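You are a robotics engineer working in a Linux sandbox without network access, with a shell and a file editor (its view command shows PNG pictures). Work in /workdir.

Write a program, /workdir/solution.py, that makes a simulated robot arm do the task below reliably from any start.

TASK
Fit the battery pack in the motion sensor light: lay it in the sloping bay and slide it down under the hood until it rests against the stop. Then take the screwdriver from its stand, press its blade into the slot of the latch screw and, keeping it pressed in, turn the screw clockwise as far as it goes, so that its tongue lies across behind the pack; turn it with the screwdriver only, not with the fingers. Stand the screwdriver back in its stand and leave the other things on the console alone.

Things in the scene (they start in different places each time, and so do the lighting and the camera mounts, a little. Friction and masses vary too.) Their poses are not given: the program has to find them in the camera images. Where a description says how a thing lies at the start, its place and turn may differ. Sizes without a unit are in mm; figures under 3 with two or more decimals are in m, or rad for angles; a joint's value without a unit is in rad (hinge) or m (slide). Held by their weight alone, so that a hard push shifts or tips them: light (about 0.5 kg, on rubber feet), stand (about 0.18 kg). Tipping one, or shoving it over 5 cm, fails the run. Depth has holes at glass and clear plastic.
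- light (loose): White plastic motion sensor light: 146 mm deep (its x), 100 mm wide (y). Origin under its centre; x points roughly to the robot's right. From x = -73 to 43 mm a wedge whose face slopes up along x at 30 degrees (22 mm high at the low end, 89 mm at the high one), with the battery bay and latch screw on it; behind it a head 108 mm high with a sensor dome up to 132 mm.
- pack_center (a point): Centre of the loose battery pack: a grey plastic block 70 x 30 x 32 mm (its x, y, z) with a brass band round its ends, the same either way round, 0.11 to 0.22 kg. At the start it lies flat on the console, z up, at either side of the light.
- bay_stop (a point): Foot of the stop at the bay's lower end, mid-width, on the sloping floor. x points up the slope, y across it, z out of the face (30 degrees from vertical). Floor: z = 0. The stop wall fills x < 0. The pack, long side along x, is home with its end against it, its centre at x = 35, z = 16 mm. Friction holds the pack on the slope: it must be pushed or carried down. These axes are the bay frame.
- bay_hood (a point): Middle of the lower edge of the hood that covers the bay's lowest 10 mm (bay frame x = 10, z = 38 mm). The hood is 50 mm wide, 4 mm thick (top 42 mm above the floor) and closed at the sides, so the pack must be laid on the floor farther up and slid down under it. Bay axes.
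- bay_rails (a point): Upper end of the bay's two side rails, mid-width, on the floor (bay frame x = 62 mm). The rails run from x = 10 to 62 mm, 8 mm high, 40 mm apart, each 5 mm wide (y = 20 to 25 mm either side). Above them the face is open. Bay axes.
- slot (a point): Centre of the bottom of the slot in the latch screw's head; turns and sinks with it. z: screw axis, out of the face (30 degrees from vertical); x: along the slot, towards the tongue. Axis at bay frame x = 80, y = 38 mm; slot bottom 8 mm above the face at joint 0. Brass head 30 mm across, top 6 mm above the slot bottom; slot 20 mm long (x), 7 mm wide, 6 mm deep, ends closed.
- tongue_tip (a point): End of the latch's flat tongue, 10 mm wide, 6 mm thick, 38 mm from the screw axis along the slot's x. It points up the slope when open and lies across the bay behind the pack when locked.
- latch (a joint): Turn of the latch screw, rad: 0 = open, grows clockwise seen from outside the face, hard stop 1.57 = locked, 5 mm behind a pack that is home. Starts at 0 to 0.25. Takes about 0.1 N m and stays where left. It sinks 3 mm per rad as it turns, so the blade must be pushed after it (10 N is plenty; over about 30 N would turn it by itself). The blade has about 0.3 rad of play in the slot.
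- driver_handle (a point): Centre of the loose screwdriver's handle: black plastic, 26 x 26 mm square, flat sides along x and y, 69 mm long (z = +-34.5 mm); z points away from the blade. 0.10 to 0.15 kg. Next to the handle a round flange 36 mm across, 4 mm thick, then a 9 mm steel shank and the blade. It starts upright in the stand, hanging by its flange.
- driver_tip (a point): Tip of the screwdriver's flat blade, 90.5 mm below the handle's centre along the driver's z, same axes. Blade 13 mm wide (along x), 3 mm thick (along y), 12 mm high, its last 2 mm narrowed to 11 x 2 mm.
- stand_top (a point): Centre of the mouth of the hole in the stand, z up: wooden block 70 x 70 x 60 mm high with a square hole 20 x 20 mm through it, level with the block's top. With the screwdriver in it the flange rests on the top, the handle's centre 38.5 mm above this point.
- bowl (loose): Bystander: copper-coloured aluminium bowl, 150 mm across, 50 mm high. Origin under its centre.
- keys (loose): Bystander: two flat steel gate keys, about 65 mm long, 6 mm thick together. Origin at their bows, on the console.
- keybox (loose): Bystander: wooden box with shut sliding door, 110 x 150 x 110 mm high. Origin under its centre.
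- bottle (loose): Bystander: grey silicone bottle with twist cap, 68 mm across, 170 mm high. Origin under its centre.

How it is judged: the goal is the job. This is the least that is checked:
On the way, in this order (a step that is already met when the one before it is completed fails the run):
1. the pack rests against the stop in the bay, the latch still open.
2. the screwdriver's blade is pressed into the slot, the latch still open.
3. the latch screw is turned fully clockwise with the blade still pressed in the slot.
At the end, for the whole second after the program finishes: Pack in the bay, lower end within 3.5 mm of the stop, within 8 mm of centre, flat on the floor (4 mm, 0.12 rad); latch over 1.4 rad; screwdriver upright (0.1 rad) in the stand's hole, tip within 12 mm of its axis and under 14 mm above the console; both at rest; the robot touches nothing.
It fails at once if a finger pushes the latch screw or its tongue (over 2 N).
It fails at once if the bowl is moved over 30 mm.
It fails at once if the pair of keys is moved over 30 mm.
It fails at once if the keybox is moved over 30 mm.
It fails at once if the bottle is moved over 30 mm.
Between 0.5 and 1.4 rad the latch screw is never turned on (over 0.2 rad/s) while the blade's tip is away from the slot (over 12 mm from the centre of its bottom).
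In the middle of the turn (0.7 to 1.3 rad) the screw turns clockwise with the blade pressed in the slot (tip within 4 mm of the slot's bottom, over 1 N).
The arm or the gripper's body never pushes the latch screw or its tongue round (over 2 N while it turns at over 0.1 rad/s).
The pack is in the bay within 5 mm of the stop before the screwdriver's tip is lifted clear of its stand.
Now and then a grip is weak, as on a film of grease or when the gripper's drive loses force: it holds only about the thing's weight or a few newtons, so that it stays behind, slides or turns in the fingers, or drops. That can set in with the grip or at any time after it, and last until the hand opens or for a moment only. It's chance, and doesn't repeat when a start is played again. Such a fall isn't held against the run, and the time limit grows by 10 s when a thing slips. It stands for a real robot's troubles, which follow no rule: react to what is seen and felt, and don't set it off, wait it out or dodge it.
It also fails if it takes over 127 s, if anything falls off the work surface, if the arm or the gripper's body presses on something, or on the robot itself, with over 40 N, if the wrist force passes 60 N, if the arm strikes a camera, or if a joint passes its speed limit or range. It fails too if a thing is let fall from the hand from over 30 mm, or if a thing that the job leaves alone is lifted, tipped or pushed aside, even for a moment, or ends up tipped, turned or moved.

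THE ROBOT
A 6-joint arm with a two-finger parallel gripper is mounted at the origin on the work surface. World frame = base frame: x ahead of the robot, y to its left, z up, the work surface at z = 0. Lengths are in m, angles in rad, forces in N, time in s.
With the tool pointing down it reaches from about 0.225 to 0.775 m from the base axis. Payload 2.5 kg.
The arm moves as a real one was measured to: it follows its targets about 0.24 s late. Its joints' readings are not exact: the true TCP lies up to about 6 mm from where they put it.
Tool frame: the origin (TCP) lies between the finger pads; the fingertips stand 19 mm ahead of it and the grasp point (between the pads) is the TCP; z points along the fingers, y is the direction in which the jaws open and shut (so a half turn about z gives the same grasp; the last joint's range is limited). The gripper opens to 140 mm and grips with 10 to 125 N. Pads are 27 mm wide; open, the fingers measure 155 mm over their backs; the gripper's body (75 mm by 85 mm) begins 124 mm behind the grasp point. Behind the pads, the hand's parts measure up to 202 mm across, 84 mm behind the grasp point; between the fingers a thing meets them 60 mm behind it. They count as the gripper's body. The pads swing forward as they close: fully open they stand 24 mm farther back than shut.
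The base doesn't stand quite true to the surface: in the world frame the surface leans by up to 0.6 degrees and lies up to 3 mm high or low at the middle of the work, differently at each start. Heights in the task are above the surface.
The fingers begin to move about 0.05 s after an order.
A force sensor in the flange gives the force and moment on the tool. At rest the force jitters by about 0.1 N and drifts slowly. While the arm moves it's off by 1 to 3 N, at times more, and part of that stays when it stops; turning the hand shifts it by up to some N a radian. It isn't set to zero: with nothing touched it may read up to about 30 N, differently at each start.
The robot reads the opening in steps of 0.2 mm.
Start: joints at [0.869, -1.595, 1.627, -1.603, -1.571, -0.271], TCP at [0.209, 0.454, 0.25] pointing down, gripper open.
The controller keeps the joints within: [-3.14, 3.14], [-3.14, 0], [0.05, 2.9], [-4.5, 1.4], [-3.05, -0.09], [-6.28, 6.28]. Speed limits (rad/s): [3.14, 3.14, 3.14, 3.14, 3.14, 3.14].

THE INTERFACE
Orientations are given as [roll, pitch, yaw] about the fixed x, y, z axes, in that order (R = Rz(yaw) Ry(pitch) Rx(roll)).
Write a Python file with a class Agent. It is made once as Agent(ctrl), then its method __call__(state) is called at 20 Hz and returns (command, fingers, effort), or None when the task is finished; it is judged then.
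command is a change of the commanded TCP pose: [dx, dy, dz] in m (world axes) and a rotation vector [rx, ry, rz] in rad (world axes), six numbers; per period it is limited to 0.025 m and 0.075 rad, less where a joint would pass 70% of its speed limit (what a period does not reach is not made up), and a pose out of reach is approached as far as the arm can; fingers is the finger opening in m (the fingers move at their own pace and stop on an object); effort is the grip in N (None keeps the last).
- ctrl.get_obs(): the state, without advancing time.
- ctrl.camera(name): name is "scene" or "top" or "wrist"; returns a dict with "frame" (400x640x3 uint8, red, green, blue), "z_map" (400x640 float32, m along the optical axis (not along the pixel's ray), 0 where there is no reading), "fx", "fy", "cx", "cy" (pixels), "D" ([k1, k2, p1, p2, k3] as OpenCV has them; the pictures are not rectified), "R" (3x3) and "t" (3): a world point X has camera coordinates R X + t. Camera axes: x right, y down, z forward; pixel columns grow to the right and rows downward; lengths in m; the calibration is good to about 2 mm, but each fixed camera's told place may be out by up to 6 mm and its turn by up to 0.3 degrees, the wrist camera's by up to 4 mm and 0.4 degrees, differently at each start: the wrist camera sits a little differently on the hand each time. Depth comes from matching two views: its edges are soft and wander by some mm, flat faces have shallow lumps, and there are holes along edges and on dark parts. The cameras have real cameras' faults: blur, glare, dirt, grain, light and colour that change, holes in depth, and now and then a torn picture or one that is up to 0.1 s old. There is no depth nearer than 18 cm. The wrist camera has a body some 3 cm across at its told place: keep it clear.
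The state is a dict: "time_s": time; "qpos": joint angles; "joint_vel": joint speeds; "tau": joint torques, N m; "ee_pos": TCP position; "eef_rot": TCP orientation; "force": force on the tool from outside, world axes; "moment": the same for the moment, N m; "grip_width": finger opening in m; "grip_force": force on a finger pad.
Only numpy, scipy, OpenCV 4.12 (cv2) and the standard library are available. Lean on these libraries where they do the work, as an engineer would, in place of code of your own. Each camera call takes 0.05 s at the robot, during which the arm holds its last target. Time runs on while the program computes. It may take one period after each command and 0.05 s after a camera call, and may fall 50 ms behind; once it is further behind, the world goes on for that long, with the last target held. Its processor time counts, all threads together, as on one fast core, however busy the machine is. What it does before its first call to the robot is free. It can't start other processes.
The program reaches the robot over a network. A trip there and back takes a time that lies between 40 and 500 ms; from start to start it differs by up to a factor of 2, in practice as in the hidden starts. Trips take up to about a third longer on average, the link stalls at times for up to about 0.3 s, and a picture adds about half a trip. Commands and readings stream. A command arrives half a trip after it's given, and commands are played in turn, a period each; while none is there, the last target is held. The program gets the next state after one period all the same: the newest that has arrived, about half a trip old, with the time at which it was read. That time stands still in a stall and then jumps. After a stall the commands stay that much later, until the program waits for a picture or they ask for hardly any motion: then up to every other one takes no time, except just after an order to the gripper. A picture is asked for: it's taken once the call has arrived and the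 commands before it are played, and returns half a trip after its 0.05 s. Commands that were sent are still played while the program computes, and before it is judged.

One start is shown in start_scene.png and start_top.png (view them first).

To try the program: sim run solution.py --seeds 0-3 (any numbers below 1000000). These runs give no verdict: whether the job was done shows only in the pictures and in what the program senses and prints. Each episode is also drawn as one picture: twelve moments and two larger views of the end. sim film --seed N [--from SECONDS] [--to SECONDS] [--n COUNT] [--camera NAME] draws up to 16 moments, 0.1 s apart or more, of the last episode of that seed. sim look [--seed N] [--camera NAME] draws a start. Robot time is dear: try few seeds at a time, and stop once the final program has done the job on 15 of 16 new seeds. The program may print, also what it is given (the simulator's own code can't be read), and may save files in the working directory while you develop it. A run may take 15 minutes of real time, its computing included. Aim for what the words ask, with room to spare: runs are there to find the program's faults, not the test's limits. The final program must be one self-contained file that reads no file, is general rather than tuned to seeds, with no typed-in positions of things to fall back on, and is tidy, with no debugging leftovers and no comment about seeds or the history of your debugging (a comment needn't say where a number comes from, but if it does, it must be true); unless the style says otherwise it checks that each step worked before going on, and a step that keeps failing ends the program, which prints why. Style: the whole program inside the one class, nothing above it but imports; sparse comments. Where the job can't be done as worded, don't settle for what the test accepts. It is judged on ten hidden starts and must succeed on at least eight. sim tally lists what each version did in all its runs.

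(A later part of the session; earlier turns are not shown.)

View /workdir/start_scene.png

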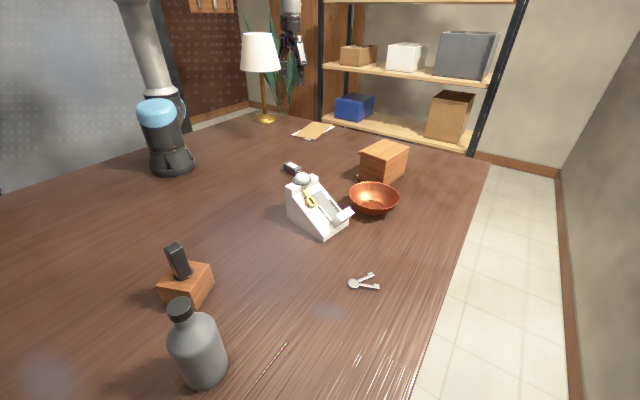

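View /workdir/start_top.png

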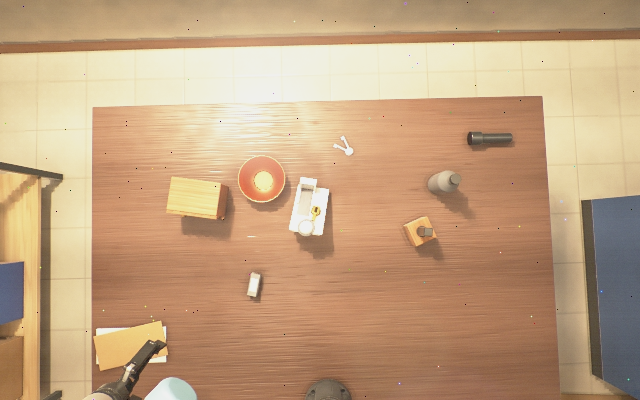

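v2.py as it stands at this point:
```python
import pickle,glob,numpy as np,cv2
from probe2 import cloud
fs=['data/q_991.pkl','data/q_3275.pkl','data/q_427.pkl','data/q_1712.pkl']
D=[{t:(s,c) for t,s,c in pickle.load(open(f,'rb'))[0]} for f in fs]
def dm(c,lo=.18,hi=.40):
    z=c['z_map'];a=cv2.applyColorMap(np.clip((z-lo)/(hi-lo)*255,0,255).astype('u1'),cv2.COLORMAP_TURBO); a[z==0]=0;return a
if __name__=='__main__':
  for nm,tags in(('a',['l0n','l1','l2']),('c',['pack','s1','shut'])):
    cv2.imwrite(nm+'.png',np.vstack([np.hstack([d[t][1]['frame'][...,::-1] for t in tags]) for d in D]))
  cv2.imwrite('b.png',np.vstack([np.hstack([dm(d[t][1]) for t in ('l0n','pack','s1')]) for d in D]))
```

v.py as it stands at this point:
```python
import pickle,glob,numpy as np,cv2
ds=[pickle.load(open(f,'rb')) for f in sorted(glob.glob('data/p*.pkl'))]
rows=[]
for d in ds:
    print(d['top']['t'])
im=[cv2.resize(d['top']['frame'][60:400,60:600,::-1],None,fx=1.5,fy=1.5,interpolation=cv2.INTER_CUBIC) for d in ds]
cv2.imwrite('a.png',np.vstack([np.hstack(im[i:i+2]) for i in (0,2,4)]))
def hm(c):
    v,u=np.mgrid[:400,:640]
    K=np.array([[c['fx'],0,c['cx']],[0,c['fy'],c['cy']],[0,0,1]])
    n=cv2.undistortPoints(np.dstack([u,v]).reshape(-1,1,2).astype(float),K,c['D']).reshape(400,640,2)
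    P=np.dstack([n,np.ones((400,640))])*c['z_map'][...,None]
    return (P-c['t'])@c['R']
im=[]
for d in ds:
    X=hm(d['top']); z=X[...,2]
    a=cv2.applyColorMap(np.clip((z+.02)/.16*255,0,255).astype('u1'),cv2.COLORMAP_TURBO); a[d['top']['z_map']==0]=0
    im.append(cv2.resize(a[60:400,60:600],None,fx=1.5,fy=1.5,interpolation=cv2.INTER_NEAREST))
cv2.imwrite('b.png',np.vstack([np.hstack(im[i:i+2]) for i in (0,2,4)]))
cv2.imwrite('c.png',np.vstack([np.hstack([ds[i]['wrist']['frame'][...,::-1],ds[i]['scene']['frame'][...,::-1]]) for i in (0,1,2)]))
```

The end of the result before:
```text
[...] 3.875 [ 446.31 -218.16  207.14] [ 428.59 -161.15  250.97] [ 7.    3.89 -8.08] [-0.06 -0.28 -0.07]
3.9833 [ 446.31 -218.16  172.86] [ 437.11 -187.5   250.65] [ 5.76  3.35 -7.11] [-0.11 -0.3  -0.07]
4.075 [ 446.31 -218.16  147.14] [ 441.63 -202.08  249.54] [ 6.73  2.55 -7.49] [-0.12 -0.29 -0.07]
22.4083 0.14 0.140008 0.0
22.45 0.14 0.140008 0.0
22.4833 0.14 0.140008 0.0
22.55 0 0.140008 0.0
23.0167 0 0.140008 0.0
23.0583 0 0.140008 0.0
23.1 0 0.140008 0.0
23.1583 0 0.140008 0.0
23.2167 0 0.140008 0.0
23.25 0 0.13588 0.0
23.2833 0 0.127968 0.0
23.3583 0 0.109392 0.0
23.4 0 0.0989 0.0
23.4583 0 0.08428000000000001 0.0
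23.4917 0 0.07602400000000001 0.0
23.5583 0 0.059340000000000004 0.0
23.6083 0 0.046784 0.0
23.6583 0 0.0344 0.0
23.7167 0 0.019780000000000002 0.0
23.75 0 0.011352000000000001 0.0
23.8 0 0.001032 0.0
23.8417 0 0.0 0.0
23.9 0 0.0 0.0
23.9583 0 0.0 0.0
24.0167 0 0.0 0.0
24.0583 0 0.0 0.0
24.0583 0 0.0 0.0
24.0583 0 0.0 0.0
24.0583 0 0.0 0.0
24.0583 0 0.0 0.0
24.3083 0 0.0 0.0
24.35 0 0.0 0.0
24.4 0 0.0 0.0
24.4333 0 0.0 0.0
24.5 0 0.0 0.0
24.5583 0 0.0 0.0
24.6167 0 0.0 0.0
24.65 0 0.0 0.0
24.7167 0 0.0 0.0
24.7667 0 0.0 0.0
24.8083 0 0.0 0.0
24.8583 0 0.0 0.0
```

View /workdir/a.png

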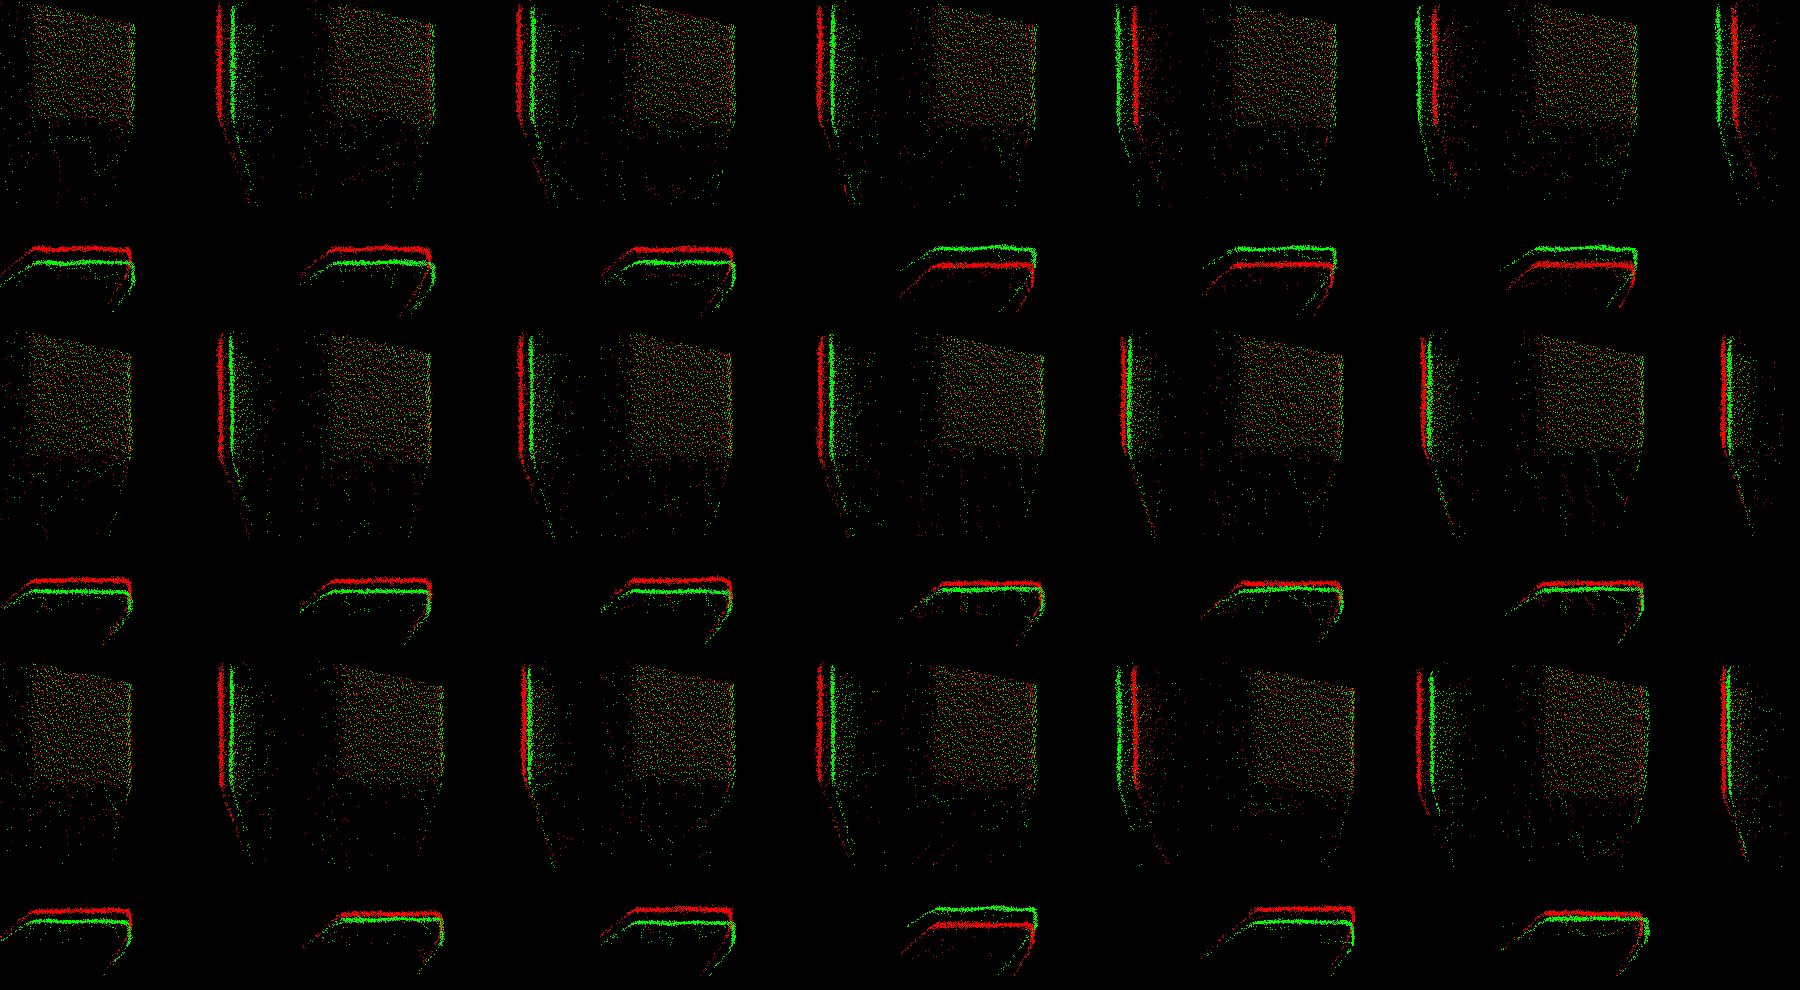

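```bash
cd /workdir; cat > solution.py <<'E'
from collections import deque

import cv2
import numpy as np
from numpy.linalg import inv, norm
from scipy import ndimage
from scipy.optimize import least_squares
from scipy.spatial.transform import Rotation


class Agent:
    """Poses are 4x4 matrices. Frames: bay as in the task, pack at its centre,
    driver at its tip, stand at the mouth of its hole."""

    DT = 0.05
    LEAN = np.radians(15)  # hand's lean on a held thing: saves reach and shows the blade to the camera
    SCREW = np.array([0.080, 0.038])
    LOCKED, SINK, PLAY = 1.57, 0.003, 0.32
    PRESS = 8.0

    class Setback(Exception):
        """A step went wrong and may be tried again."""

    class GiveUp(Exception):
        """The job cannot go on."""

    def __init__(self, ctrl):
        self.ctrl = ctrl
        self.rays = {}
        self.camera_error = np.zeros(3)
        self.wrenches = deque(maxlen=3)
        self.opening, self.effort = 0.14, 80.0
        self.held_width = None
        self.target = None
        self.job = self.run()

    def __call__(self, state):
        self.state = state
        self.tool = self.tool_pose(state)
        self.wrenches.append(np.array([state["force"], state["moment"]]) @ self.tool[:3, :3])
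        if self.target is None:
            self.target = self.tool.copy()
        before = self.target
        try:
            next(self.job)
        except StopIteration:
            return None
        except self.GiveUp as reason:
            self.say(f"giving up: {reason}")
            return None
        turn = Rotation.from_matrix(self.target[:3, :3] @ before[:3, :3].T).as_rotvec()
        return np.r_[self.target[:3, 3] - before[:3, 3], turn], self.opening, self.effort

    def say(self, text):
        print(f"[{self.state['time_s']:5.1f} s] {text}")

    # ---- geometry ----

    @staticmethod
    def pose(x=0.0, y=0.0, z=0.0, rx=0.0, ry=0.0, rz=0.0):
        T = np.eye(4)
        T[:3, :3] = cv2.Rodrigues(np.array([rx, ry, rz], float))[0]
        T[:3, 3] = x, y, z
        return T

    @staticmethod
    def tool_pose(state):
        T = np.eye(4)
        T[:3, :3] = Rotation.from_euler("xyz", state["eef_rot"]).as_matrix()
        T[:3, 3] = state["ee_pos"]
        return T

    @staticmethod
    def into(frame, points):
        return (points - frame[:3, 3]) @ frame[:3, :3]

    @staticmethod
    def into_2d(points, x, y, angle):
        c, s = np.cos(angle), np.sin(angle)
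        return (points - (x, y)) @ np.array([[c, -s], [s, c]])

    @staticmethod
    def box(points, centre, half):
        """Signed distance to a box, in two or three dimensions."""
        d = np.abs(points - centre) - half
        return norm(np.maximum(d, 0), axis=-1) + np.minimum(d.max(axis=-1), 0)

    @staticmethod
    def wrap(angle):
        return (angle + np.pi) % (2 * np.pi) - np.pi

    def grasp(self, x, z, lean):
        """Tool pose in a thing's frame, fingertips at (x, 0, z), hand leaning to +x, the camera's side."""
        return self.pose(x, 0, z, ry=lean) @ self.pose(z=0.019, rx=np.pi)

    def joints(self, T):
        """Inverse kinematics (UR5e link lengths); the elbow reads 0 when the pose is out of reach."""
        x, z = T[:3, 0], T[:3, 2]
        wrist = T[:3, 3] - 0.325 * z
        q1 = np.arctan2(wrist[1], wrist[0]) - np.arcsin(min(1, 0.134 / np.hypot(*wrist[:2])))
        ahead, side = np.array([np.cos(q1), np.sin(q1), 0]), np.array([-np.sin(q1), np.cos(q1), 0])
        link = np.cross(z, side)
        link /= norm(link)
        r, h = (wrist - 0.1 * link) @ ahead, wrist[2] - 0.1 * link[2] - 0.163
        q3 = np.arccos(np.clip((r * r + h * h - 0.425**2 - 0.392**2) / (2 * 0.425 * 0.392), -1, 1))
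        q2 = -np.arctan2(h, r) - np.arctan2(0.392 * np.sin(q3), 0.425 + 0.392 * np.cos(q3))
        q4 = np.arctan2(-link[2], link @ ahead) - np.pi / 2 - q2 - q3
        return np.array([q1, q2, q3, q4, -np.arccos(z @ side), np.arctan2(np.cross(link, x) @ z, link @ x)])

    def reachable(self, T):
        q = self.joints(T)
        return 0.45 < q[2] < 2.6 and -2.7 < q[4] < -0.45 and -3.2 < q[3] < -0.3

    def clearance(self, T, opening, points):
        """Least distance from the hand at T to the points."""
        P = self.into(T, points[norm(points[:, :2] - T[:2, 3], axis=1) < 0.35])
        P[:, 1] = np.abs(P[:, 1])
        w = opening / 2
        parts = [((0, w + 0.004, -0.013), (0.014, 0.004, 0.032)),
                 ((0, 0, -0.070), (0.019, w + 0.034, 0.025)),
                 ((0, 0, -0.125), (0.022, max(0.066, w + 0.036), 0.030)),
                 ((0, 0, -0.255), (0.048, 0.048, 0.130)),
                 ((0.07, 0.01, -0.205), (0.020, 0.020, 0.020))]
        return min(self.box(P, *part).min(initial=1.0) for part in parts)

    # ---- motion ----

    def wrench(self):
        return np.mean(self.wrenches, axis=0)

    def tick(self, count=1):
        for _ in range(count):
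            yield
            if self.held_width and self.state["grip_width"] < self.held_width - 0.006:
                self.held_width = None
                raise self.Setback("it fell from the fingers")

    def path(self, goal, speed, spin):
        """Straight path to the goal, one pose a period, within the joints' speed and range."""
        start = self.target
        swing = Rotation.align_vectors([goal[:3, 2]], [start[:3, 2]])[0]
        rest = (swing.as_matrix() @ start[:3, :3]).T @ goal[:3, :3]
        swing, twist = swing.as_rotvec(), np.arctan2(rest[1, 0], rest[0, 0])
        shift = goal[:3, 3] - start[:3, 3]

        def at(s):
            T = self.pose(0, 0, 0, *(s * swing)) @ start @ self.pose(rz=s * twist)
            T[:3, 3] = start[:3, 3] + s * shift
            return T

        knots = np.linspace(0, 1, 9)
        q = np.unwrap([self.joints(at(s)) for s in knots], axis=0)
        last = self.state["qpos"][5] + self.wrap(q[0, 5] - self.state["qpos"][5]) + q[-1, 5] - q[0, 5]
        if abs(twist) > 0.5 and not -5.8 < last < 4.0:
            twist -= 2 * np.pi * np.sign(last)
            q = np.unwrap([self.joints(at(s)) for s in knots], axis=0)
        even = max(norm(shift) / speed, np.hypot(norm(swing), twist) / spin, self.DT) / 8
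        times = np.r_[0, np.cumsum(np.maximum(even, np.abs(np.diff(q, axis=0)).max(axis=1) / 1.7))]
        ramp = 5
        s = np.interp(np.arange(2 - ramp, times[-1] / self.DT + ramp + 1) * self.DT, times, knots)
        return [at(v) for v in np.convolve(s, np.ones(ramp) / ramp, "valid")]

    def arrived(self):
        off = inv(self.target) @ self.tool
        return norm(off[:3, 3]) < 0.0008 and np.trace(off[:3, :3]) > 3 - 0.006**2

    def back_off(self):
        """Drop the part of the target that the arm has not reached."""
        for T in self.path(self.tool, 0.2, 0.6)[1::2] + [self.tool]:
            self.target = T
            yield

    def move(self, goal, speed=0.35, spin=1.35, settle=True):
        for self.target in self.path(goal, speed, spin):
            yield from self.tick()
        if settle:
            yield from self.settle()

    def settle(self):
        for _ in range(40):
            if self.arrived():
                return
            yield from self.tick()
        yield from self.back_off()

    def feel(self, goal, speed, limit):
        """Move until the force against the motion passes the limit; True if it did."""
        way = self.into(self.target, goal[:3, 3])
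        way /= max(norm(way), 1e-9)
        zero = self.wrench()[0]
        poses = self.path(goal, speed, 0.3)
        for i in range(len(poses) + 30):
            self.target = poses[min(i, len(poses) - 1)]
            yield from self.tick()
            if (zero - self.wrenches[-1][0]) @ way > limit:
                yield from self.back_off()
                return True
            if i >= len(poses) + 6 and self.arrived():
                break
        return False

    def travel(self, goal, below=0.02):
        """Go over whatever is on the way; `below` is how far the hand or its load hangs under the TCP."""
        a, b = self.target[:3, 3], goal[:3, 3]
        line = b[:2] - a[:2]
        along = np.clip((self.obstacles[:, :2] - a[:2]) @ line / (line @ line + 1e-9), 0, 1)
        gap = norm(self.obstacles[:, :2] - a[:2] - np.outer(along, line), axis=1)
        tops, wide = self.obstacles[:, 2], self.opening / 2 + 0.02
        height = max(tops[gap < max(wide, 0.055)].max(initial=0) + below + 0.02,
                     tops[gap < wide + 0.06].max(initial=0) - 0.02)
        if a[2] < height - 0.005:
            yield from self.move(self.pose(z=height - a[2]) @ self.target, 0.2, settle=False)
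        if b[2] < height - 0.005:
            over = self.pose(z=height - b[2]) @ goal
            while not self.reachable(over) and self.reachable(goal):
                over = self.pose(*(-0.01 * b[:2] / norm(b[:2]))) @ over
            yield from self.move(over, settle=False)
            yield from self.move(goal, 0.2)
        else:
            yield from self.move(goal)

    def close_on(self, width):
        self.opening = 0.0
        widths = deque(maxlen=4)
        for _ in range(50):
            yield
            widths.append(self.state["grip_width"])
            if len(widths) == 4 and np.ptp(widths) < 0.0005 and widths[-1] < width + 0.006:
                break
        if abs(widths[-1] - width) > 0.004:
            raise self.Setback(f"the fingers closed to {widths[-1] * 1e3:.0f} mm")
        self.held_width = widths[-1]

    def open_to(self, opening):
        self.held_width, self.opening = None, opening
        for _ in range(40):
            yield
            if abs(self.state["grip_width"] - opening) < 0.003:
                return

    # ---- vision ----

    def cloud(self, name):
        """World points of a depth picture (nan without a reading) and the camera's place."""
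        c = self.ctrl.camera(name)
        depth = np.where(c["z_map"] > 0, c["z_map"], np.nan)
        if name not in self.rays:
            K = np.array([[c["fx"], 0, c["cx"]], [0, c["fy"], c["cy"]], [0, 0, 1]])
            pixels = np.indices(depth.shape, np.float32)[::-1].reshape(2, -1).T[:, None].copy()
            flat = cv2.undistortPointsIter(pixels, K, np.asarray(c["D"]), None, None, (cv2.TERM_CRITERIA_COUNT, 10, 0))
            self.rays[name] = np.dstack([flat.reshape(*depth.shape, 2), np.ones(depth.shape)])
        R, t = np.asarray(c["R"]), np.asarray(c["t"])
        return (self.rays[name] * depth[..., None] - t) @ R, -R.T @ t

    def look(self):
        points, eye = self.cloud("wrist")
        self.view_tool = self.tool_pose(self.ctrl.get_obs())
        error = self.view_tool[:3, :3] @ self.camera_error
        self.points, self.eye = points[np.isfinite(points[..., 2])] - error, eye - error

    def calibrate(self):
        """Find the wrist camera's offset from where it sees the wide open pads."""
        P = self.into(self.view_tool, self.points)
        P = P[self.box(np.c_[P[:, 0], np.abs(P[:, 1]), P[:, 2]], (0, 0.072, -0.02), (0.02, 0.01, 0.02)) < 0]
        inner = P[(np.abs(P[:, 0]) < 0.007) & (P[:, 2] < -0.014)]
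        faces = [inner[side * inner[:, 1] > 0, 1] for side in (1, -1)]
        if min(map(len, faces)) < 40:
            raise self.Setback("the pads are not seen")
        y = (np.median(faces[0]) + np.median(faces[1])) / 2
        out = np.abs(P[:, 1] - y) - 0.070
        x = np.median(P[(out > 0.001) & (out < 0.005) & (P[:, 0] > 0.007) & (P[:, 2] < -0.014), 0]) - 0.0132
        # Soft depth edges make the fingertips look some 5 mm shorter than they are.
        z = np.percentile(P[(np.abs(out) < 0.0007) & (np.abs(P[:, 0] - x) < 0.01), 2], 98) + 0.0105
        error = np.array([x, y, z])
        if not norm(error) < 0.008:
            raise self.Setback("the pads are not where they should be")
        self.camera_error += error
        self.points -= self.view_tool[:3, :3] @ error
        self.eye -= self.view_tool[:3, :3] @ error

    def level(self, frame, P, bands):
        """Lay the frame's xy plane on the plane that most of the points P (in that frame) lie in."""
        if len(P) < 100:
            raise self.Setback("too few points on a face")
        A, plane = np.c_[P[:, :2], np.ones(len(P))], np.array([0, 0, np.median(P[:, 2])])
        for band in bands:
            near = np.abs(A @ plane - P[:, 2]) < band
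            plane = np.linalg.lstsq(A[near], P[near, 2], rcond=None)[0]
        return frame @ self.pose(0, 0, plane[2], plane[1], -plane[0])

    def section(self, frame, z, shape, margin, band=0.0025):
        """Where the view rays near a shape meet a face at height z (1) or pass below it (0)."""
        P, eye = self.into(frame, self.points), self.into(frame, self.eye)
        P = P[P[:, 2] < z + band]
        on = P[:, 2] > z - band
        xy = np.where(on[:, None], P[:, :2], eye[:2] + (P - eye)[:, :2] * ((z - eye[2]) / (P[:, 2:] - eye[2])))
        close = np.abs(xy).max(axis=1) < 0.14
        xy, on = xy[close], on[close]
        edge = np.abs(shape(xy)) < margin
        stride = 1 + edge.sum() // 2500
        return xy[edge][::stride], on[edge][::stride]

    def fit_outlines(self, frame, layers, blurs, extra=()):
        """Shift and turn the frame in its plane until the outlines (height, shape) match the view."""
        extra = list(extra)
        for blur in blurs:
            cuts = [self.section(frame, z, lambda p: shape(p, *extra), 4 * blur) for z, shape in layers]
            if sum(on.sum() for _, on in cuts) < 60:
                raise self.Setback("an outline is not seen")

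            def misfit(v):
                return np.concatenate([0.5 - 0.5 * np.tanh(shape(self.into_2d(xy, *v[:3]), *v[3:]) / blur) - on
                                       for (xy, on), (_, shape) in zip(cuts, layers)])

            fit = least_squares(misfit, [0, 0, 0] + extra, x_scale=[0.001, 0.001] + [0.03] * (1 + len(extra)),
                                ftol=1e-4, max_nfev=12)
            frame, extra = frame @ self.pose(*fit.x[:2], rz=fit.x[2]), list(fit.x[3:])
        self.misfit = np.mean(np.abs(fit.fun) > 0.7)
        if self.misfit > 0.15:
            raise self.Setback("an outline does not match")
        return frame, extra

    def survey(self):
        """Rough places of the light, the pack and the driver from the top camera."""
        X = self.cloud("top")[0]
        desk = (X[..., 0] > 0.2) & (X[..., 0] < 0.9) & (np.abs(X[..., 1]) < 0.56)
        self.table = self.level(np.eye(4), X[desk & (np.abs(X[..., 2]) < 0.02)][::9], (0.01, 0.006, 0.004))
        X = np.nan_to_num(self.into(self.table, X))
        h = cv2.medianBlur(np.where(desk & (X[..., 2] < 0.2), X[..., 2], 0).astype(np.float32), 3)
        desk &= np.abs(X[..., 2] - h) < 0.008

        def blobs(mask):
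            labels, count = ndimage.label(ndimage.binary_opening(mask, np.ones((3, 3))))
            for P in (X[desk & (labels == i + 1)] for i in range(count)):
                if len(P) > 25:
                    centre, size, angle = cv2.minAreaRect(P[:, :2].astype(np.float32))
                    yield P, centre, np.sort(size), np.radians(angle + 90 * (size[0] < size[1]))

        light = handle = None
        for P, _, size, _ in blobs(h > 0.097):
            top = np.percentile(P[:, 2], 97)
            middle = P[P[:, 2] > top - 0.01, :2].mean(axis=0)
            if 0.12 < top < 0.145 and size[1] < 0.06:
                handle = middle
            elif 0.12 < top < 0.145 and size[0] < 0.08 and size[1] < 0.125:
                light = middle
        if light is None or handle is None:
            raise self.Setback("the light or the screwdriver is not seen")
        P = X[desk & (norm(X[..., :2] - light, axis=-1) < 0.15)]

        def wedge_misfit(yaw):
            p = self.into_2d(P[:, :2], *light, yaw)
            wedge = self.box(p, (-0.07, 0), (0.05, 0.05)) < 0
            return np.minimum(np.abs(P[wedge, 2] - 0.098 - 0.577 * p[wedge, 0]), 0.015).mean()

        yaw = min(np.radians(np.arange(0, 360, 3)), key=wedge_misfit)
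        body = self.pose(*light, rz=yaw) @ self.pose(-0.058)
        self.bay = self.table @ body @ self.pose(-0.0626, -0.018, 0.028, ry=-np.pi / 6)
        on_light = self.box(self.into(body, X)[..., :2], (-0.01, 0), (0.085, 0.05)) < 0.012
        packs = [(np.abs(size - (0.028, 0.068)).sum(), centre, angle)
                 for _, centre, size, angle in blobs((np.abs(h - 0.032) < 0.008) & ~on_light)]
        misfit, centre, angle = min(packs, default=(1, 0, 0))
        if misfit > 0.025:
            raise self.Setback("the pack is not seen")
        pack = self.pose(*centre, 0.016, rz=angle)
        self.pack = self.table @ pack
        self.stand = self.table @ self.pose(*handle, 0.06)
        fixed = desk & (h > 0.015) & (self.box(self.into(pack, X)[..., :2], 0, (0.035, 0.015)) > 0.012)
        self.obstacles = self.into(inv(self.table), X[fixed])

    def latch_shape(self, p, angle):
        p = self.into_2d(p, *self.SCREW, -angle)
        solid = np.minimum.reduce([self.box(p, 0, (0.0135, 0.008)), self.box(p, 0, (0.010, 0.0115)),
                                   self.box(p, (0.019, 0), (0.019, 0.005))])
        return np.maximum(solid, -self.box(p, 0, (0.010, 0.0035)))

    def find_light(self):
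        def face(p, *_):
            return np.where(p[:, 0] < 0.112, self.box(p, (0.088, 0.018), (0.1, 0.05)), 1.0)

        def hood(p, *_):
            return self.box(p, (-0.001, 0), (0.011, 0.025))

        def rails(p, *_):
            return self.box(np.c_[p[:, 0], np.abs(p[:, 1])], (0.03, 0.0225), (0.032, 0.0025))

        def sides(p, *_):
            return self.box(p, (0.188, 0.018), (0.2, 0.05))

        bay = self.bay
        for blurs in ((0.006, 0.003), (0.0015,)):
            P = self.into(bay, self.points)
            bay = self.level(bay, P[self.box(P, (0.06, 0.018, 0), (0.05, 0.045, 0.014)) < 0][::3],
                             (0.005, 0.003, 0.0015, 0.001))
            bay, _ = self.fit_outlines(bay, [(0, sides), (0.042, hood)], blurs)
        P = self.into(bay, self.points)
        spokes = P[np.abs(P[:, 2] - 0.011) < 0.005, :2] - self.SCREW
        angles = -np.arctan2(spokes[:, 1], spokes[:, 0])[np.abs(norm(spokes, axis=1) - 0.028) < 0.008]
        angle = max(np.arange(0, 1.6, 0.04), key=lambda a: np.sum(np.abs(angles - a) < 0.18))
        layers = [(0.0135 - self.SINK * angle, self.latch_shape)]
        bay, (angle,) = self.fit_outlines(bay, layers + [(0.008, rails), (0, sides), (0.042, hood)],
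                                          (0.0015,), [angle])
        screw = self.pose(*self.SCREW, rz=-angle)
        latch, _ = self.fit_outlines(bay, [(layers[0][0], lambda p: self.latch_shape(p, angle))], (0.001,))
        self.bay, self.latch = bay, angle
        self.slot = bay @ screw @ self.pose(z=0.008 - self.SINK * angle)
        self.slot[:3, 3] = (latch @ screw @ self.pose(z=0.008 - self.SINK * angle))[:3, 3]

    def find_top(self, guess, half, slack=0.012):
        """Pose of a flat rectangular face near the guess."""
        P = self.into(guess, self.points)
        face = self.level(guess, P[self.box(P, 0, (*half, slack)) < 0], (0.005, 0.002, 0.0015))
        return self.fit_outlines(face, [(0, lambda p: self.box(p, 0, half))], (0.005, 0.002, 0.001))[0]

    def find_square(self, guess, half):
        """Pose of a level square face near the guess, whatever its turn."""
        P = self.into(guess, self.points)
        P = P[self.box(P, 0, (half + 0.025, half + 0.025, 0.014)) < 0]
        if len(P) < 100:
            raise self.Setback("a square face is not seen")
        z = max(np.arange(-0.012, 0.012, 0.001), key=lambda z: np.sum(np.abs(P[:, 2] - z) < 0.001))
        P = P[np.abs(P[:, 2] - z) < 0.002]
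        P = P[norm(P[:, :2] - np.median(P[:, :2], axis=0), axis=1) < 1.5 * half + 0.008]
        centre, _, angle = cv2.minAreaRect(P[:, :2].astype(np.float32))
        face = guess @ self.pose(*centre, np.median(P[:, 2]), rz=np.radians(angle))
        return self.fit_outlines(face, [(0, lambda p: self.box(p, 0, (half, half)))], (0.002, 0.001))[0]

    def pack_shape(self, P):
        return self.box(P, 0, (0.035, 0.015, 0.016))

    def driver_shape(self, P):
        radius = norm(P[..., :2], axis=-1)
        turned = np.stack([radius, P[..., 2]], axis=-1)
        return np.minimum.reduce([self.box(P, (0, 0, 0.0905), (0.013, 0.013, 0.0345)),
                                  self.box(turned, (0, 0.054), (0.018, 0.002)),
                                  self.box(turned, (0, 0.032), (0.0045, 0.020))])

    def find_in_hand(self, shape):
        """Refit the held thing, which can only slide and turn between the pads; returns how far it has."""
        P = self.into(self.view_tool, self.points)
        P = P[self.box(P, (0.01, 0, 0.03), (0.06, 0.011, 0.07)) < 0]
        if len(P) < 100:
            raise self.Setback("the held thing is not seen")

        def slid(v):
            return self.pose(v[0], 0, v[1], ry=v[2]) @ self.hold

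        def distance(v, P):
            return shape(self.into(slid(v), P))

        fit = least_squares(distance, np.zeros(3), args=(P,), loss="cauchy", f_scale=0.0008,
                            x_scale=[0.001, 0.001, 0.03], max_nfev=30)
        self.hold = slid(fit.x)
        return fit.x, np.mean(np.abs(fit.fun) < 0.0012), len(P)

    # ---- the job ----

    def viewpoint(self, point, frame, distance, ahead=0.04):
        """Tool pose, turned as the frame, that has the point in clear view ahead of the TCP."""
        T = frame.copy()
        T[:3, 3] = point - frame[:3, :3] @ (ahead, 0, distance)
        return T

    def view_light(self, distance=0.075, below=0.02):
        middle = (self.bay @ self.pose(0.07, 0.022, 0.008))[:3, 3]
        yield from self.travel(self.viewpoint(middle, self.bay @ self.grasp(0, 0, self.LEAN), distance), below)
        self.look()

    def best_grasp(self, grasps, opening, points):
        """Of the tool poses, a reachable and clear one that needs little turning."""
        def cost(T):
            turn = Rotation.from_matrix(self.target[:3, :3].T @ T[:3, :3]).magnitude()
            return turn + 400 * max(0, 0.02 - self.clearance(T, opening, points))

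        usable = [i for i, T in enumerate(grasps) if self.reachable(T)]
        if not usable:
            raise self.Setback("it is out of reach")
        return min(usable, key=lambda i: cost(grasps[i]))

    def fit_pack(self):
        self.opening = 0.05
        grasp = self.grasp(-0.002, -0.0005, self.LEAN)
        ways = [self.pose(rz=a) for a in (0, np.pi)]
        way = ways[self.best_grasp([self.pack @ w @ grasp for w in ways], 0.05, self.obstacles)]
        pack = self.pack @ way
        yield from self.travel(self.viewpoint(pack[:3, 3], pack @ self.grasp(0, 0, 0), 0.11))
        self.look()
        pack = self.find_top(pack @ self.pose(z=0.016), (0.035, 0.015)) @ self.pose(z=-0.016)
        yield from self.move(pack @ self.pose(z=0.04) @ grasp, 0.2)
        yield from self.move(pack @ grasp, 0.06)
        yield from self.close_on(0.030)
        self.hold = inv(grasp)
        yield from self.move(self.pose(z=0.02) @ self.target, 0.08)
        self.look()
        self.say(self.find_in_hand(self.pack_shape))

        def at(x, z):
            return self.bay @ self.pose(0.035 + x, 0, 0.016 + z) @ inv(self.hold)

        yield from self.travel(at(0.016, 0.05), 0.05)
        self.look()
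        self.say(self.find_in_hand(self.pack_shape))
        yield from self.move(at(0.016, 0.012), 0.08)
        self.say((yield from self.feel(at(0.016, -0.002), 0.006, 4)))
        self.say(self.into(self.bay, (self.target @ self.hold)[:3, 3]))
        yield from self.move(at(0.016, 0.0015), 0.02)
        self.say((yield from self.feel(at(-0.002, 0.0015), 0.008, 2.5)))
        self.say(self.into(self.bay, (self.target @ self.hold)[:3, 3]))
        yield from self.settle()
        yield from self.open_to(0.042)
        yield from self.move(self.bay @ self.pose(z=0.04) @ inv(self.bay) @ self.target, 0.1, settle=False)
        self.opening = 0.1
        yield from self.view_light()
        self.find_light()
        pack = self.find_top(self.bay @ self.pose(0.035, 0, 0.032), (0.035, 0.015))
        self.say((inv(self.bay) @ pack))

    def take_driver(self):
        self.opening = 0.07
        out = np.arctan2(self.stand[1, 3], self.stand[0, 3])
        above = self.pose(rz=out + np.pi) @ self.grasp(0, 0, 0)
        yield from self.travel(self.viewpoint(self.stand[:3, 3], above, 0.125, 0.06))
        self.look()
        self.stand = self.find_square(self.stand, 0.035)
        driver = self.find_square(self.stand @ self.pose(z=0.073), 0.013) @ self.pose(z=-0.125)
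        self.say(inv(self.stand) @ driver)
        grasp = self.grasp(-0.007, 0.0635, self.LEAN)
        ways = [driver @ self.pose(rz=k * np.pi / 2) for k in range(4)]
        others = self.obstacles[norm(self.obstacles[:, :2] - driver[:2, 3], axis=1) > 0.06]
        driver = ways[self.best_grasp([w @ grasp for w in ways], 0.05, others)]
        self.opening = 0.05
        yield from self.move(driver @ self.pose(z=0.075) @ grasp, 0.2)
        yield from self.move(driver @ grasp, 0.1)
        yield from self.close_on(0.026)
        self.hold, self.rest = inv(grasp), driver
        yield from self.move(driver @ self.pose(z=0.09) @ grasp, 0.1)
        self.look()
        self.say(self.find_in_hand(self.driver_shape))

    def run(self):
        self.survey()
        yield from self.view_light()
        self.calibrate()
        self.find_light()
        self.say((self.camera_error, self.latch))
        yield from self.fit_pack()
        yield from self.take_driver()
E
cat > dev_tail.py <<'E'

import pickle as _pk
np.set_printoptions(precision=4,suppress=True,linewidth=170)
_Base=Agent
class _Ctl:
    def __init__(s,c): s.c=c; s.pics=[]
    def get_obs(s): return s.c.get_obs()
    def camera(s,n):
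        c=s.c.camera(n); s.pics.append((n,s.c.get_obs(),c)); return c
class Agent(_Base):
    def __init__(s,c):
        super().__init__(_Ctl(c)); s.log=[]; s.notes=[]
    def look(s):
        super().look(); s.notes.append({k:np.copy(getattr(s,k)) for k in('bay','slot','hold','stand','camera_error','table','pack','latch') if getattr(s,k,None) is not None})
    def save(s):
        n='/workdir/data/r_%d.pkl'%int(abs(s.ctrl.pics[0][2]['t'][0])*1e5); print(n)
        _pk.dump((s.ctrl.pics,s.log,s.notes),open(n,'wb'))
    def __call__(s,st):
        try: r=super().__call__(st)
        except Exception:
            import traceback; print(traceback.format_exc()); r=None
        s.log.append((st,s.target.copy(),s.opening))
        if r is None or (st['time_s']>125 and not hasattr(s,'sv')): s.sv=1; s.save()
        return r
E
cat > off.py <<'E'
import pickle,glob,numpy as np,cv2,time
from solution import Agent
np.set_printoptions(precision=2,suppress=True,linewidth=200)
class C:
    def camera(s,n): return s.c
    def get_obs(s): return s.st
def mk():
    a=Agent(C());return a
def put(a,st,c): a.ctrl.c=c;a.ctrl.st=st;a.state=st
def proj(c,X):
    P=X.reshape(-1,3)@c['R'].T+c['t']; n=P[:,:2]/P[:,2:]; r2=(n**2).sum(1,keepdims=True)
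    n=n*(1+c['D'][0]*r2+c['D'][1]*r2**2)
    return (n*[c['fx'],c['fy']]+[c['cx'],c['cy']]).reshape(X.shape[:-1]+(2,)).astype('f4')
if __name__=='__main__':
  from v2 import D
  rows=[]
  for d in D:
    a=mk();put(a,*d['top']);t=time.time();a.survey();print('survey',time.time()-t,a.pack[:3,3]*1e3,a.stand[:3,3]*1e3);b0=a.bay
    st=d['l2'][0];print(a.joints(a.tool_pose(st))-st['qpos'])
    put(a,*d['l0']);a.look();a.calibrate();print('cal',a.camera_error*1e3)
    row=[]
    for tag in('l0n','l0','l1','l2'):
        a.bay=b0;put(a,*d[tag]);t=time.time();a.look();a.find_light();dt=time.time()-t
        c=d[tag][1];gx,gy=np.mgrid[-20:45:.2,-20:20:.2]/1e3
        G=a.into(np.linalg.inv(a.slot),np.dstack([gx,gy,gx*0+.003]))+a.view_tool[:3,:3]@a.camera_error
        im=cv2.remap(c['frame'][...,::-1].copy(),proj(c,G),None,cv2.INTER_CUBIC);cv2.rectangle(im,(82,50),(118,150),(0,255,0));row.append(im)
        print(tag,round(dt,2),a.slot[:3,3]*1e3,a.bay[:3,3]*1e3,a.into(a.bay,a.slot[:3,3])*1e3,round(a.latch,3),a.misfit,a.into(b0,a.bay[:3,3])*1e3)
    rows.append(np.hstack(row))
    put(a,*d['pack']);a.look();p=a.find_top(a.pack@a.pose(z=.016),(.035,.015));print('pack',a.into(a.pack,p[:3,3])*1e3,p[:3,2]*57,a.misfit)
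    s0=a.stand
    for tag in('s0','s1'):
        put(a,*d[tag]);a.look();s=a.find_square(s0,.035);m=a.misfit;h=a.find_square(s@a.pose(z=.073),.013);print(tag,s[:3,3]*1e3,h[:3,3]*1e3,np.degrees(np.arctan2(h[1,0],h[0,0]))%90,m,a.misfit)
  cv2.imwrite('a.png',np.vstack(rows))
  for f in sorted(glob.glob('data/p*.pkl')):
    d=pickle.load(open(f,'rb'));a=mk();put(a,d['st'],d['top']);a.survey();put(a,d['st'],d['wrist']);a.look();a.calibrate();print(a.camera_error*1e3)
E
python3 off.py
```

View /workdir/a.png

```text
survey 0.23788833618164062 [ 444.97 -217.52   21.26] [410.95 234.18  68.56]
[-0.  0. -0.  0. -0. -0.]
cal [-2.55  1.74  0.06]
l0n 0.46 [529.25  26.44  81.6 ] [604.96  34.14  36.48] [79.59 37.89  7.57] 0.144 0.01506740681998414 [ 2.56 -2.44  0.27]
l0 0.45 [529.29  26.47  81.59] [605.21  34.15  36.35] [79.88 37.85  7.54] 0.153 0.0219435736677116 [ 2.31 -2.57  0.27]
l1 0.41 [528.41  26.53  81.89] [603.5   34.46  36.4 ] [79.28 37.81  7.53] 0.157 0.022233712512926575 [ 3.78 -2.07 -0.53]
l2 0.41 [527.83  25.76  82.06] [603.12  33.09  36.4 ] [79.46 37.9   7.59] 0.136 0.039257294429708225 [ 3.53 -0.67 -0.37]
pack [-2.46 -1.12 16.86] [ 0.15  0.04 57.  ] 0.084375
s0 [407.25 237.29  68.53] [407.45 236.57 141.33] 63.95429151720137 0.04715733803437638 0.06429548563611491
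s1 [406.87 238.24  68.76] [406.48 237.12 141.67] 62.2070131562265 0.09777777777777778 0.06942823803967328
survey 0.19886183738708496 [ 565.36 -256.34   14.3 ] [519.98 168.26  60.69]
[ 0.    0.   -0.    0.    0.    6.28]
cal [-1.77 -2.01  1.04]
l0n 0.46 [638.38 -18.73  79.8 ] [691.11  35.34  33.44] [79.77 37.84  7.7 ] 0.101 0.019654088050314465 [-0.83  8.27  8.62]
l0 0.4 [638.1  -18.79  79.9 ] [691.    35.49  33.42] [80.08 37.86  7.69] 0.103 0.02127659574468085 [-0.79  8.1   8.57]
l1 0.39 [638.13 -19.31  79.92] [690.64  34.97  33.41] [79.82 37.93  7.62] 0.125 0.02685284640171858 [-0.38  8.51  8.33]
l2 0.39 [638.63 -19.23  79.88] [691.1   34.63  33.53] [79.44 37.85  7.66] 0.112 0.03467253714914695 [-0.62  8.95  8.6 ]
pack [ 6.81 -9.31 23.63] [-0.07  2.03 56.96] 0.08786185881157949
s0 [524.25 162.99  65.36] [524.77 163.14 138.4 ] 76.70467403949097 0.05565293602103418 0.06475800954328562
s1 [524.01 163.73  65.48] [524.3  163.59 138.63] 78.41082022924212 0.06999255398361877 0.10960518562168532
survey 0.19432592391967773 [ 556.27 -230.85   13.55] [610.5  285.34  61.64]
[-0.  0. -0.  0. -0. -0.]
cal [-2.88  1.37  2.09]
l0n 0.44 [613.9   14.55  78.87] [689.13  26.07  33.77] [79.61 37.85  7.46] 0.179 0.02159468438538206 [6.47 2.43 2.8 ]
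l0 0.42 [614.02  14.33  78.87] [689.32  25.63  33.59] [79.75 37.86  7.45] 0.183 0.020607375271149676 [6.09 2.77 2.83]
l1 0.42 [613.97  14.79  78.96] [689.43  26.42  34.21] [79.64 37.88  7.45] 0.184 0.025709694697375468 [6.55 1.99 3.26]
l2 0.42 [613.42  14.98  79.35] [688.36  26.58  34.25] [79.3  37.94  7.49] 0.169 0.035164835164835165 [7.49 2.22 2.78]
pack [-1.2   1.11 21.63] [-0.53  0.31 57.  ] 0.08944831280128548
s0 [605.05 287.74  67.17] [604.8  287.39 139.93] 13.549942217534422 0.08412914961346066 0.060498220640569395
s1 [604.64 288.4   67.46] [604.17 287.81 140.28] 12.204029035382746 0.08900523560209424 0.07880910683012259
survey 0.20739388465881348 [ 582.99 -245.01   16.34] [517.24 222.64  59.53]
[ 0.    0.   -0.    0.    0.    6.28]
cal [0.02 0.65 0.02]
l0n 0.44 [ 555.03 -122.23   75.96] [621.52 -84.34  31.03] [79.84 38.02  7.49] 0.17 0.023577235772357725 [ 1.32 -9.02  2.01]
l0 0.41 [ 554.83 -122.19   75.94] [621.49 -84.2   30.96] [80.1  37.94  7.5 ] 0.167 0.022921108742004266 [ 1.32 -9.16  1.92]
l1 0.39 [ 554.88 -122.42   75.89] [621.06 -84.85  30.83] [79.66 37.67  7.47] 0.177 0.021253985122210415 [ 1.6  -8.48  1.61]
l2 0.43 [ 555.09 -122.8    75.94] [621.3  -85.17  31.01] [79.53 37.92  7.5 ] 0.167 0.033461327482172246 [ 1.47 -8.18  1.9 ]
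pack [-2.22 -1.07 17.22] [-0.95  0.02 56.99] 0.08812664907651716
s0 [516.98 231.3   61.87] [516.09 230.58 134.93] 85.92625897496448 0.06567028985507246 0.07454289732770746
s1 [516.9  231.98  62.1 ] [515.62 231.24 135.18] 84.94407742721292 0.08155487804878049 0.07402985074626865
[-2.79  1.36  1.51]
[0.17 0.65 0.49]
[-2.2   1.66  0.15]
[-1.69 -2.02  1.27]
[3.01 1.58 2.89]
[0.57 0.62 3.64]
```

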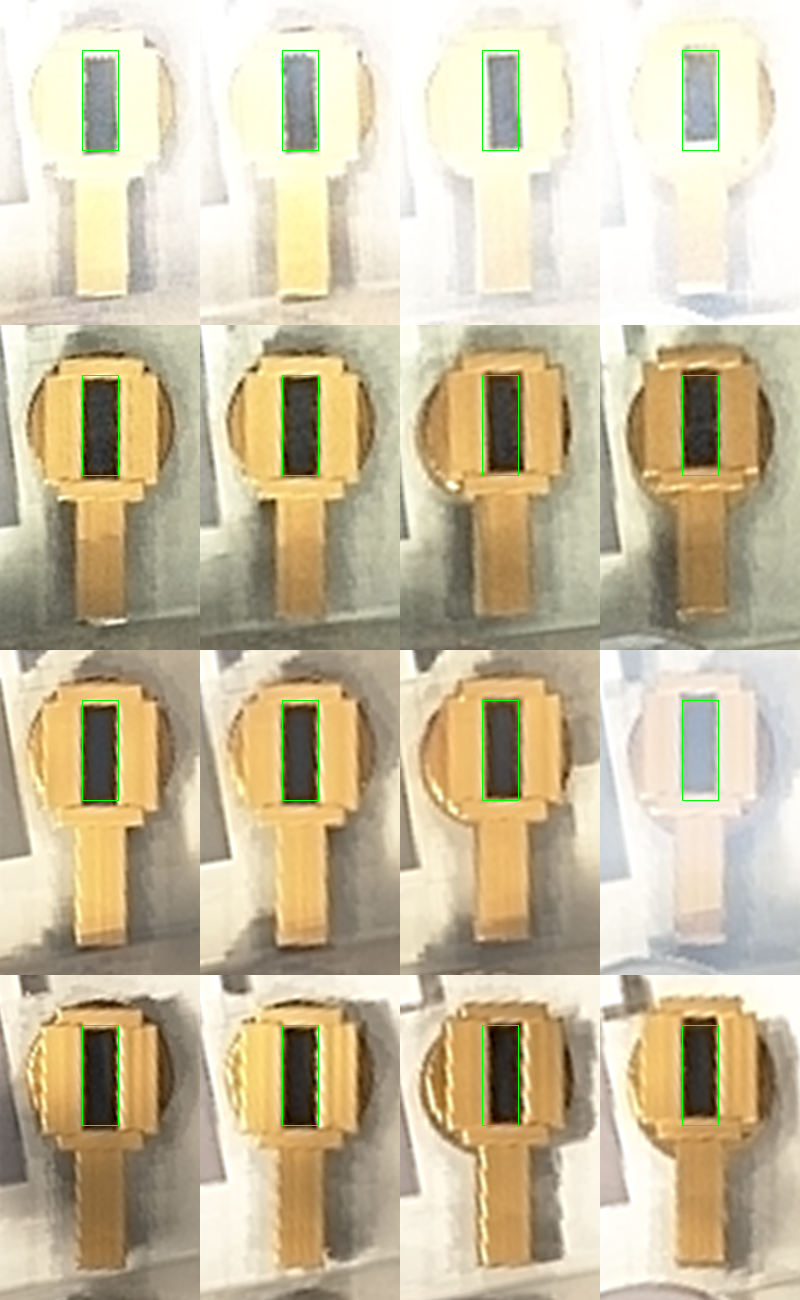

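```bash
cd /workdir; python3 - <<'E'
s=open('solution.py').read()
s=s.replace("some 5 mm shorter","some 4 mm shorter").replace("98) + 0.0105","98) + 0.009")
s=s.replace("""                return np.concatenate([0.5 - 0.5 * np.tanh(shape(self.into_2d(xy, *v[:3]), *v[3:]) / blur) - on
                                       for (xy, on), (_, shape) in zip(cuts, layers)])
""","""                edges = [shape(self.into_2d(xy, *v[:3]), *v[3:]) for (xy, _), (_, shape) in zip(cuts, layers)]
                inside = 0.5 - 0.5 * np.tanh((np.concatenate(edges) + self.EDGE) / blur)
                return inside - np.concatenate([on for _, on in cuts])
""").replace("    PRESS = 8.0\n","    PRESS = 8.0\n    EDGE = 0.0007  # soft depth edges shrink a face by this much\n")
open('solution.py','w').write(s)
E
python3 off.py | grep -v ^l0n; cat > dev.sh <<'E'
cat solution.py dev_tail.py $2 > dev.py; sim run dev.py --seeds $1
E
sh dev.sh 1-2
```

```text
survey 0.1986229419708252 [ 444.97 -217.52   21.26] [410.95 234.18  68.56]
[-0.  0. -0.  0. -0. -0.]
cal [-2.55  1.74 -1.44]
l0 0.47 [528.88  26.63  80.15] [604.77  34.28  34.92] [79.84 37.84  7.54] 0.155 0.05541035023523262 [ 1.98 -2.47 -1.19]
l1 0.42 [527.99  27.    80.5 ] [602.96  34.77  35.02] [79.25 37.59  7.53] 0.158 0.0633693972179289 [ 3.62 -2.09 -2.03]
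l2 0.42 [527.04  26.25  80.9 ] [602.6   33.33  35.04] [79.88 37.75  7.59] 0.138 0.06405505558496559 [ 3.34 -0.64 -1.83]
pack [-2.3  -1.12 15.36] [ 0.15  0.04 57.  ] 0.018191268191268192
s0 [407.57 237.23  67.  ] [407.65 236.59 139.83] 63.595351002053164 0.00444247001332741 0.012951601908657124
s1 [406.98 238.07  67.29] [406.62 237.25 140.17] 64.28390142104168 0.04 0.01220220801859384
survey 0.20384979248046875 [ 565.36 -256.34   14.3 ] [519.98 168.26  60.69]
[ 0.    0.   -0.    0.    0.    6.28]
cal [-1.77 -2.01 -0.46]
l0 0.43 [637.68 -18.91  78.42] [690.6   35.31  31.96] [80.09 37.76  7.68] 0.105 0.0352514256091239 [-1.16  8.18  7.1 ]
l1 0.42 [637.53 -19.26  78.54] [690.17  34.86  32.09] [79.8  37.83  7.64] 0.119 0.07000538502961766 [-0.63  8.5   6.95]
l2 0.41 [637.84 -19.44  78.61] [690.51  34.46  32.27] [79.63 37.79  7.66] 0.114 0.053964757709251104 [-0.73  8.98  7.21]
pack [ 6.85 -9.27 22.13] [-0.07  2.03 56.96] 0.012269938650306749
s0 [524.47 163.06  63.82] [524.81 163.02 136.89] 77.984028438648 0.01583809942806863 0.011596180081855388
s1 [524.17 163.58  63.95] [524.3  163.72 137.13] 77.87460460524672 0.012696041822255415 0.0330188679245283
survey 0.18441438674926758 [ 556.27 -230.85   13.55] [610.5  285.34  61.64]
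[-0.  0. -0.  0. -0. -0.]
cal [-2.88  1.37  0.59]
l0 0.41 [613.66  14.45  77.39] [688.88  25.83  32.21] [79.63 37.83  7.44] 0.185 0.047256925583921784 [5.82 2.75 1.39]
l1 0.39 [613.49  15.27  77.65] [688.92  26.7   32.75] [79.74 37.71  7.46] 0.181 0.06588109266202463 [6.33 1.92 1.71]
l2 0.4 [612.67  15.36  78.15] [687.84  26.79  32.87] [79.66 37.81  7.48] 0.173 0.07084019769357495 [7.29 2.22 1.3 ]
pack [-1.    1.19 20.13] [-0.54  0.33 57.  ] 0.023579849946409433
s0 [605.46 287.46  65.64] [605.19 287.32 138.42] 12.71923307253654 0.026027397260273973 0.014154281670205236
s1 [604.81 288.25  65.94] [604.2  287.77 138.78] 12.39861407604225 0.01882530120481928 0.011702750146284377
survey 0.1867508888244629 [ 582.99 -245.01   16.34] [517.24 222.64  59.53]
[ 0.    0.   -0.    0.    0.    6.28]
cal [ 0.02  0.65 -1.48]
l0 0.45 [ 554.38 -122.29   74.54] [621.04 -84.25  29.53] [80.1 38.   7.5] 0.168 0.036780383795309166 [ 1.01 -9.08  0.46]
l1 0.43 [ 554.21 -122.2    74.58] [620.45 -84.81  29.42] [79.8  37.43  7.46] 0.18 0.06911217437533226 [ 1.43 -8.49  0.09]
l2 0.43 [ 554.15 -122.75   74.76] [620.72 -85.25  29.64] [79.9  37.85  7.5 ] 0.166 0.06750823271130625 [ 1.29 -8.07  0.43]
pack [-2.35 -1.18 15.72] [-0.95  0.02 56.99] 0.021175224986765485
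s0 [517.4  231.27  60.41] [516.46 230.65 133.43] 84.82354152227718 0.014972776769509982 0.0211118930330753
s1 [516.97 232.    60.57] [515.69 231.21 133.68] 85.21093217498775 0.01603053435114504 0.008353221957040573
[-2.79  1.36  0.01]
[ 0.17  0.65 -1.01]
[-2.2   1.66 -1.35]
[-1.69 -2.02 -0.23]
[3.01 1.58 1.39]
[0.57 0.62 2.14]
seed 1: ran (12.34 s, 0.72 s of it while the program computed)
  peaks (forces smoothed over 0.04 s; joint_speed as a share of its limit): {'wrist_N': 6.33, 'joint_speed': 0.54}
  printed:
    [  4.0 s] (array([-0.0018, -0.002 , -0.0003]), np.float64(0.10374190157100728))
    Traceback (most recent call last):
      File "/workdir/dev.py", line 568, in __call__
        try: r=super().__call__(st)
               ~~~~~~~~~~~~~~~~^^^^
      File "/workdir/dev.py", line 46, in __call__
        next(self.job)
        ~~~~^^^^^^^^^^
      File "/workdir/dev.py", line 548, in run
        yield from self.fit_pack()
      File "/workdir/dev.py", line 493, in fit_pack
        yield from self.close_on(0.030)
      File "/workdir/dev.py", line 232, in close_on
        raise self.Setback(f"the fingers closed to {widths[-1] * 1e3:.0f} mm")
    program.Agent.Setback: the fingers closed to 26 mm
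    
    /workdir/data/r_3275.pkl
seed 2: ran (11.74 s, 0.78 s of it while the program computed)
  peaks (forces smoothed over 0.04 s; joint_speed as a share of its limit): {'wrist_N': 9.35, 'joint_speed': 0.52}
  printed:
    [  3.7 s] (array([-0.0028,  0.0013,  0.0005]), np.float64(0.18833876109700565))
    Traceback (most recent call last):
      File "/workdir/dev.py", line 568, in __call__
        try: r=super().__call__(st)
               ~~~~~~~~~~~~~~~~^^^^
      File "/workdir/dev.py", line 46, in __call__
        next(self.job)
        ~~~~^^^^^^^^^^
      File "/workdir/dev.py", line 548, in run
        yield from self.fit_pack()
      File "/workdir/dev.py", line 493, in fit_pack
        yield from self.close_on(0.030)
      File "/workdir/dev.py", line 232, in close_on
        raise self.Setback(f"the fingers closed to {widths[-1] * 1e3:.0f} mm")
    program.Agent.Setback: the fingers closed to 26 mm
    
    /workdir/data/r_427.pkl
seed 1 drawn, picture: /workdir/pics/film_12_1.png
seed 2 drawn, picture: /workdir/pics/film_12_2.png
2 run
```

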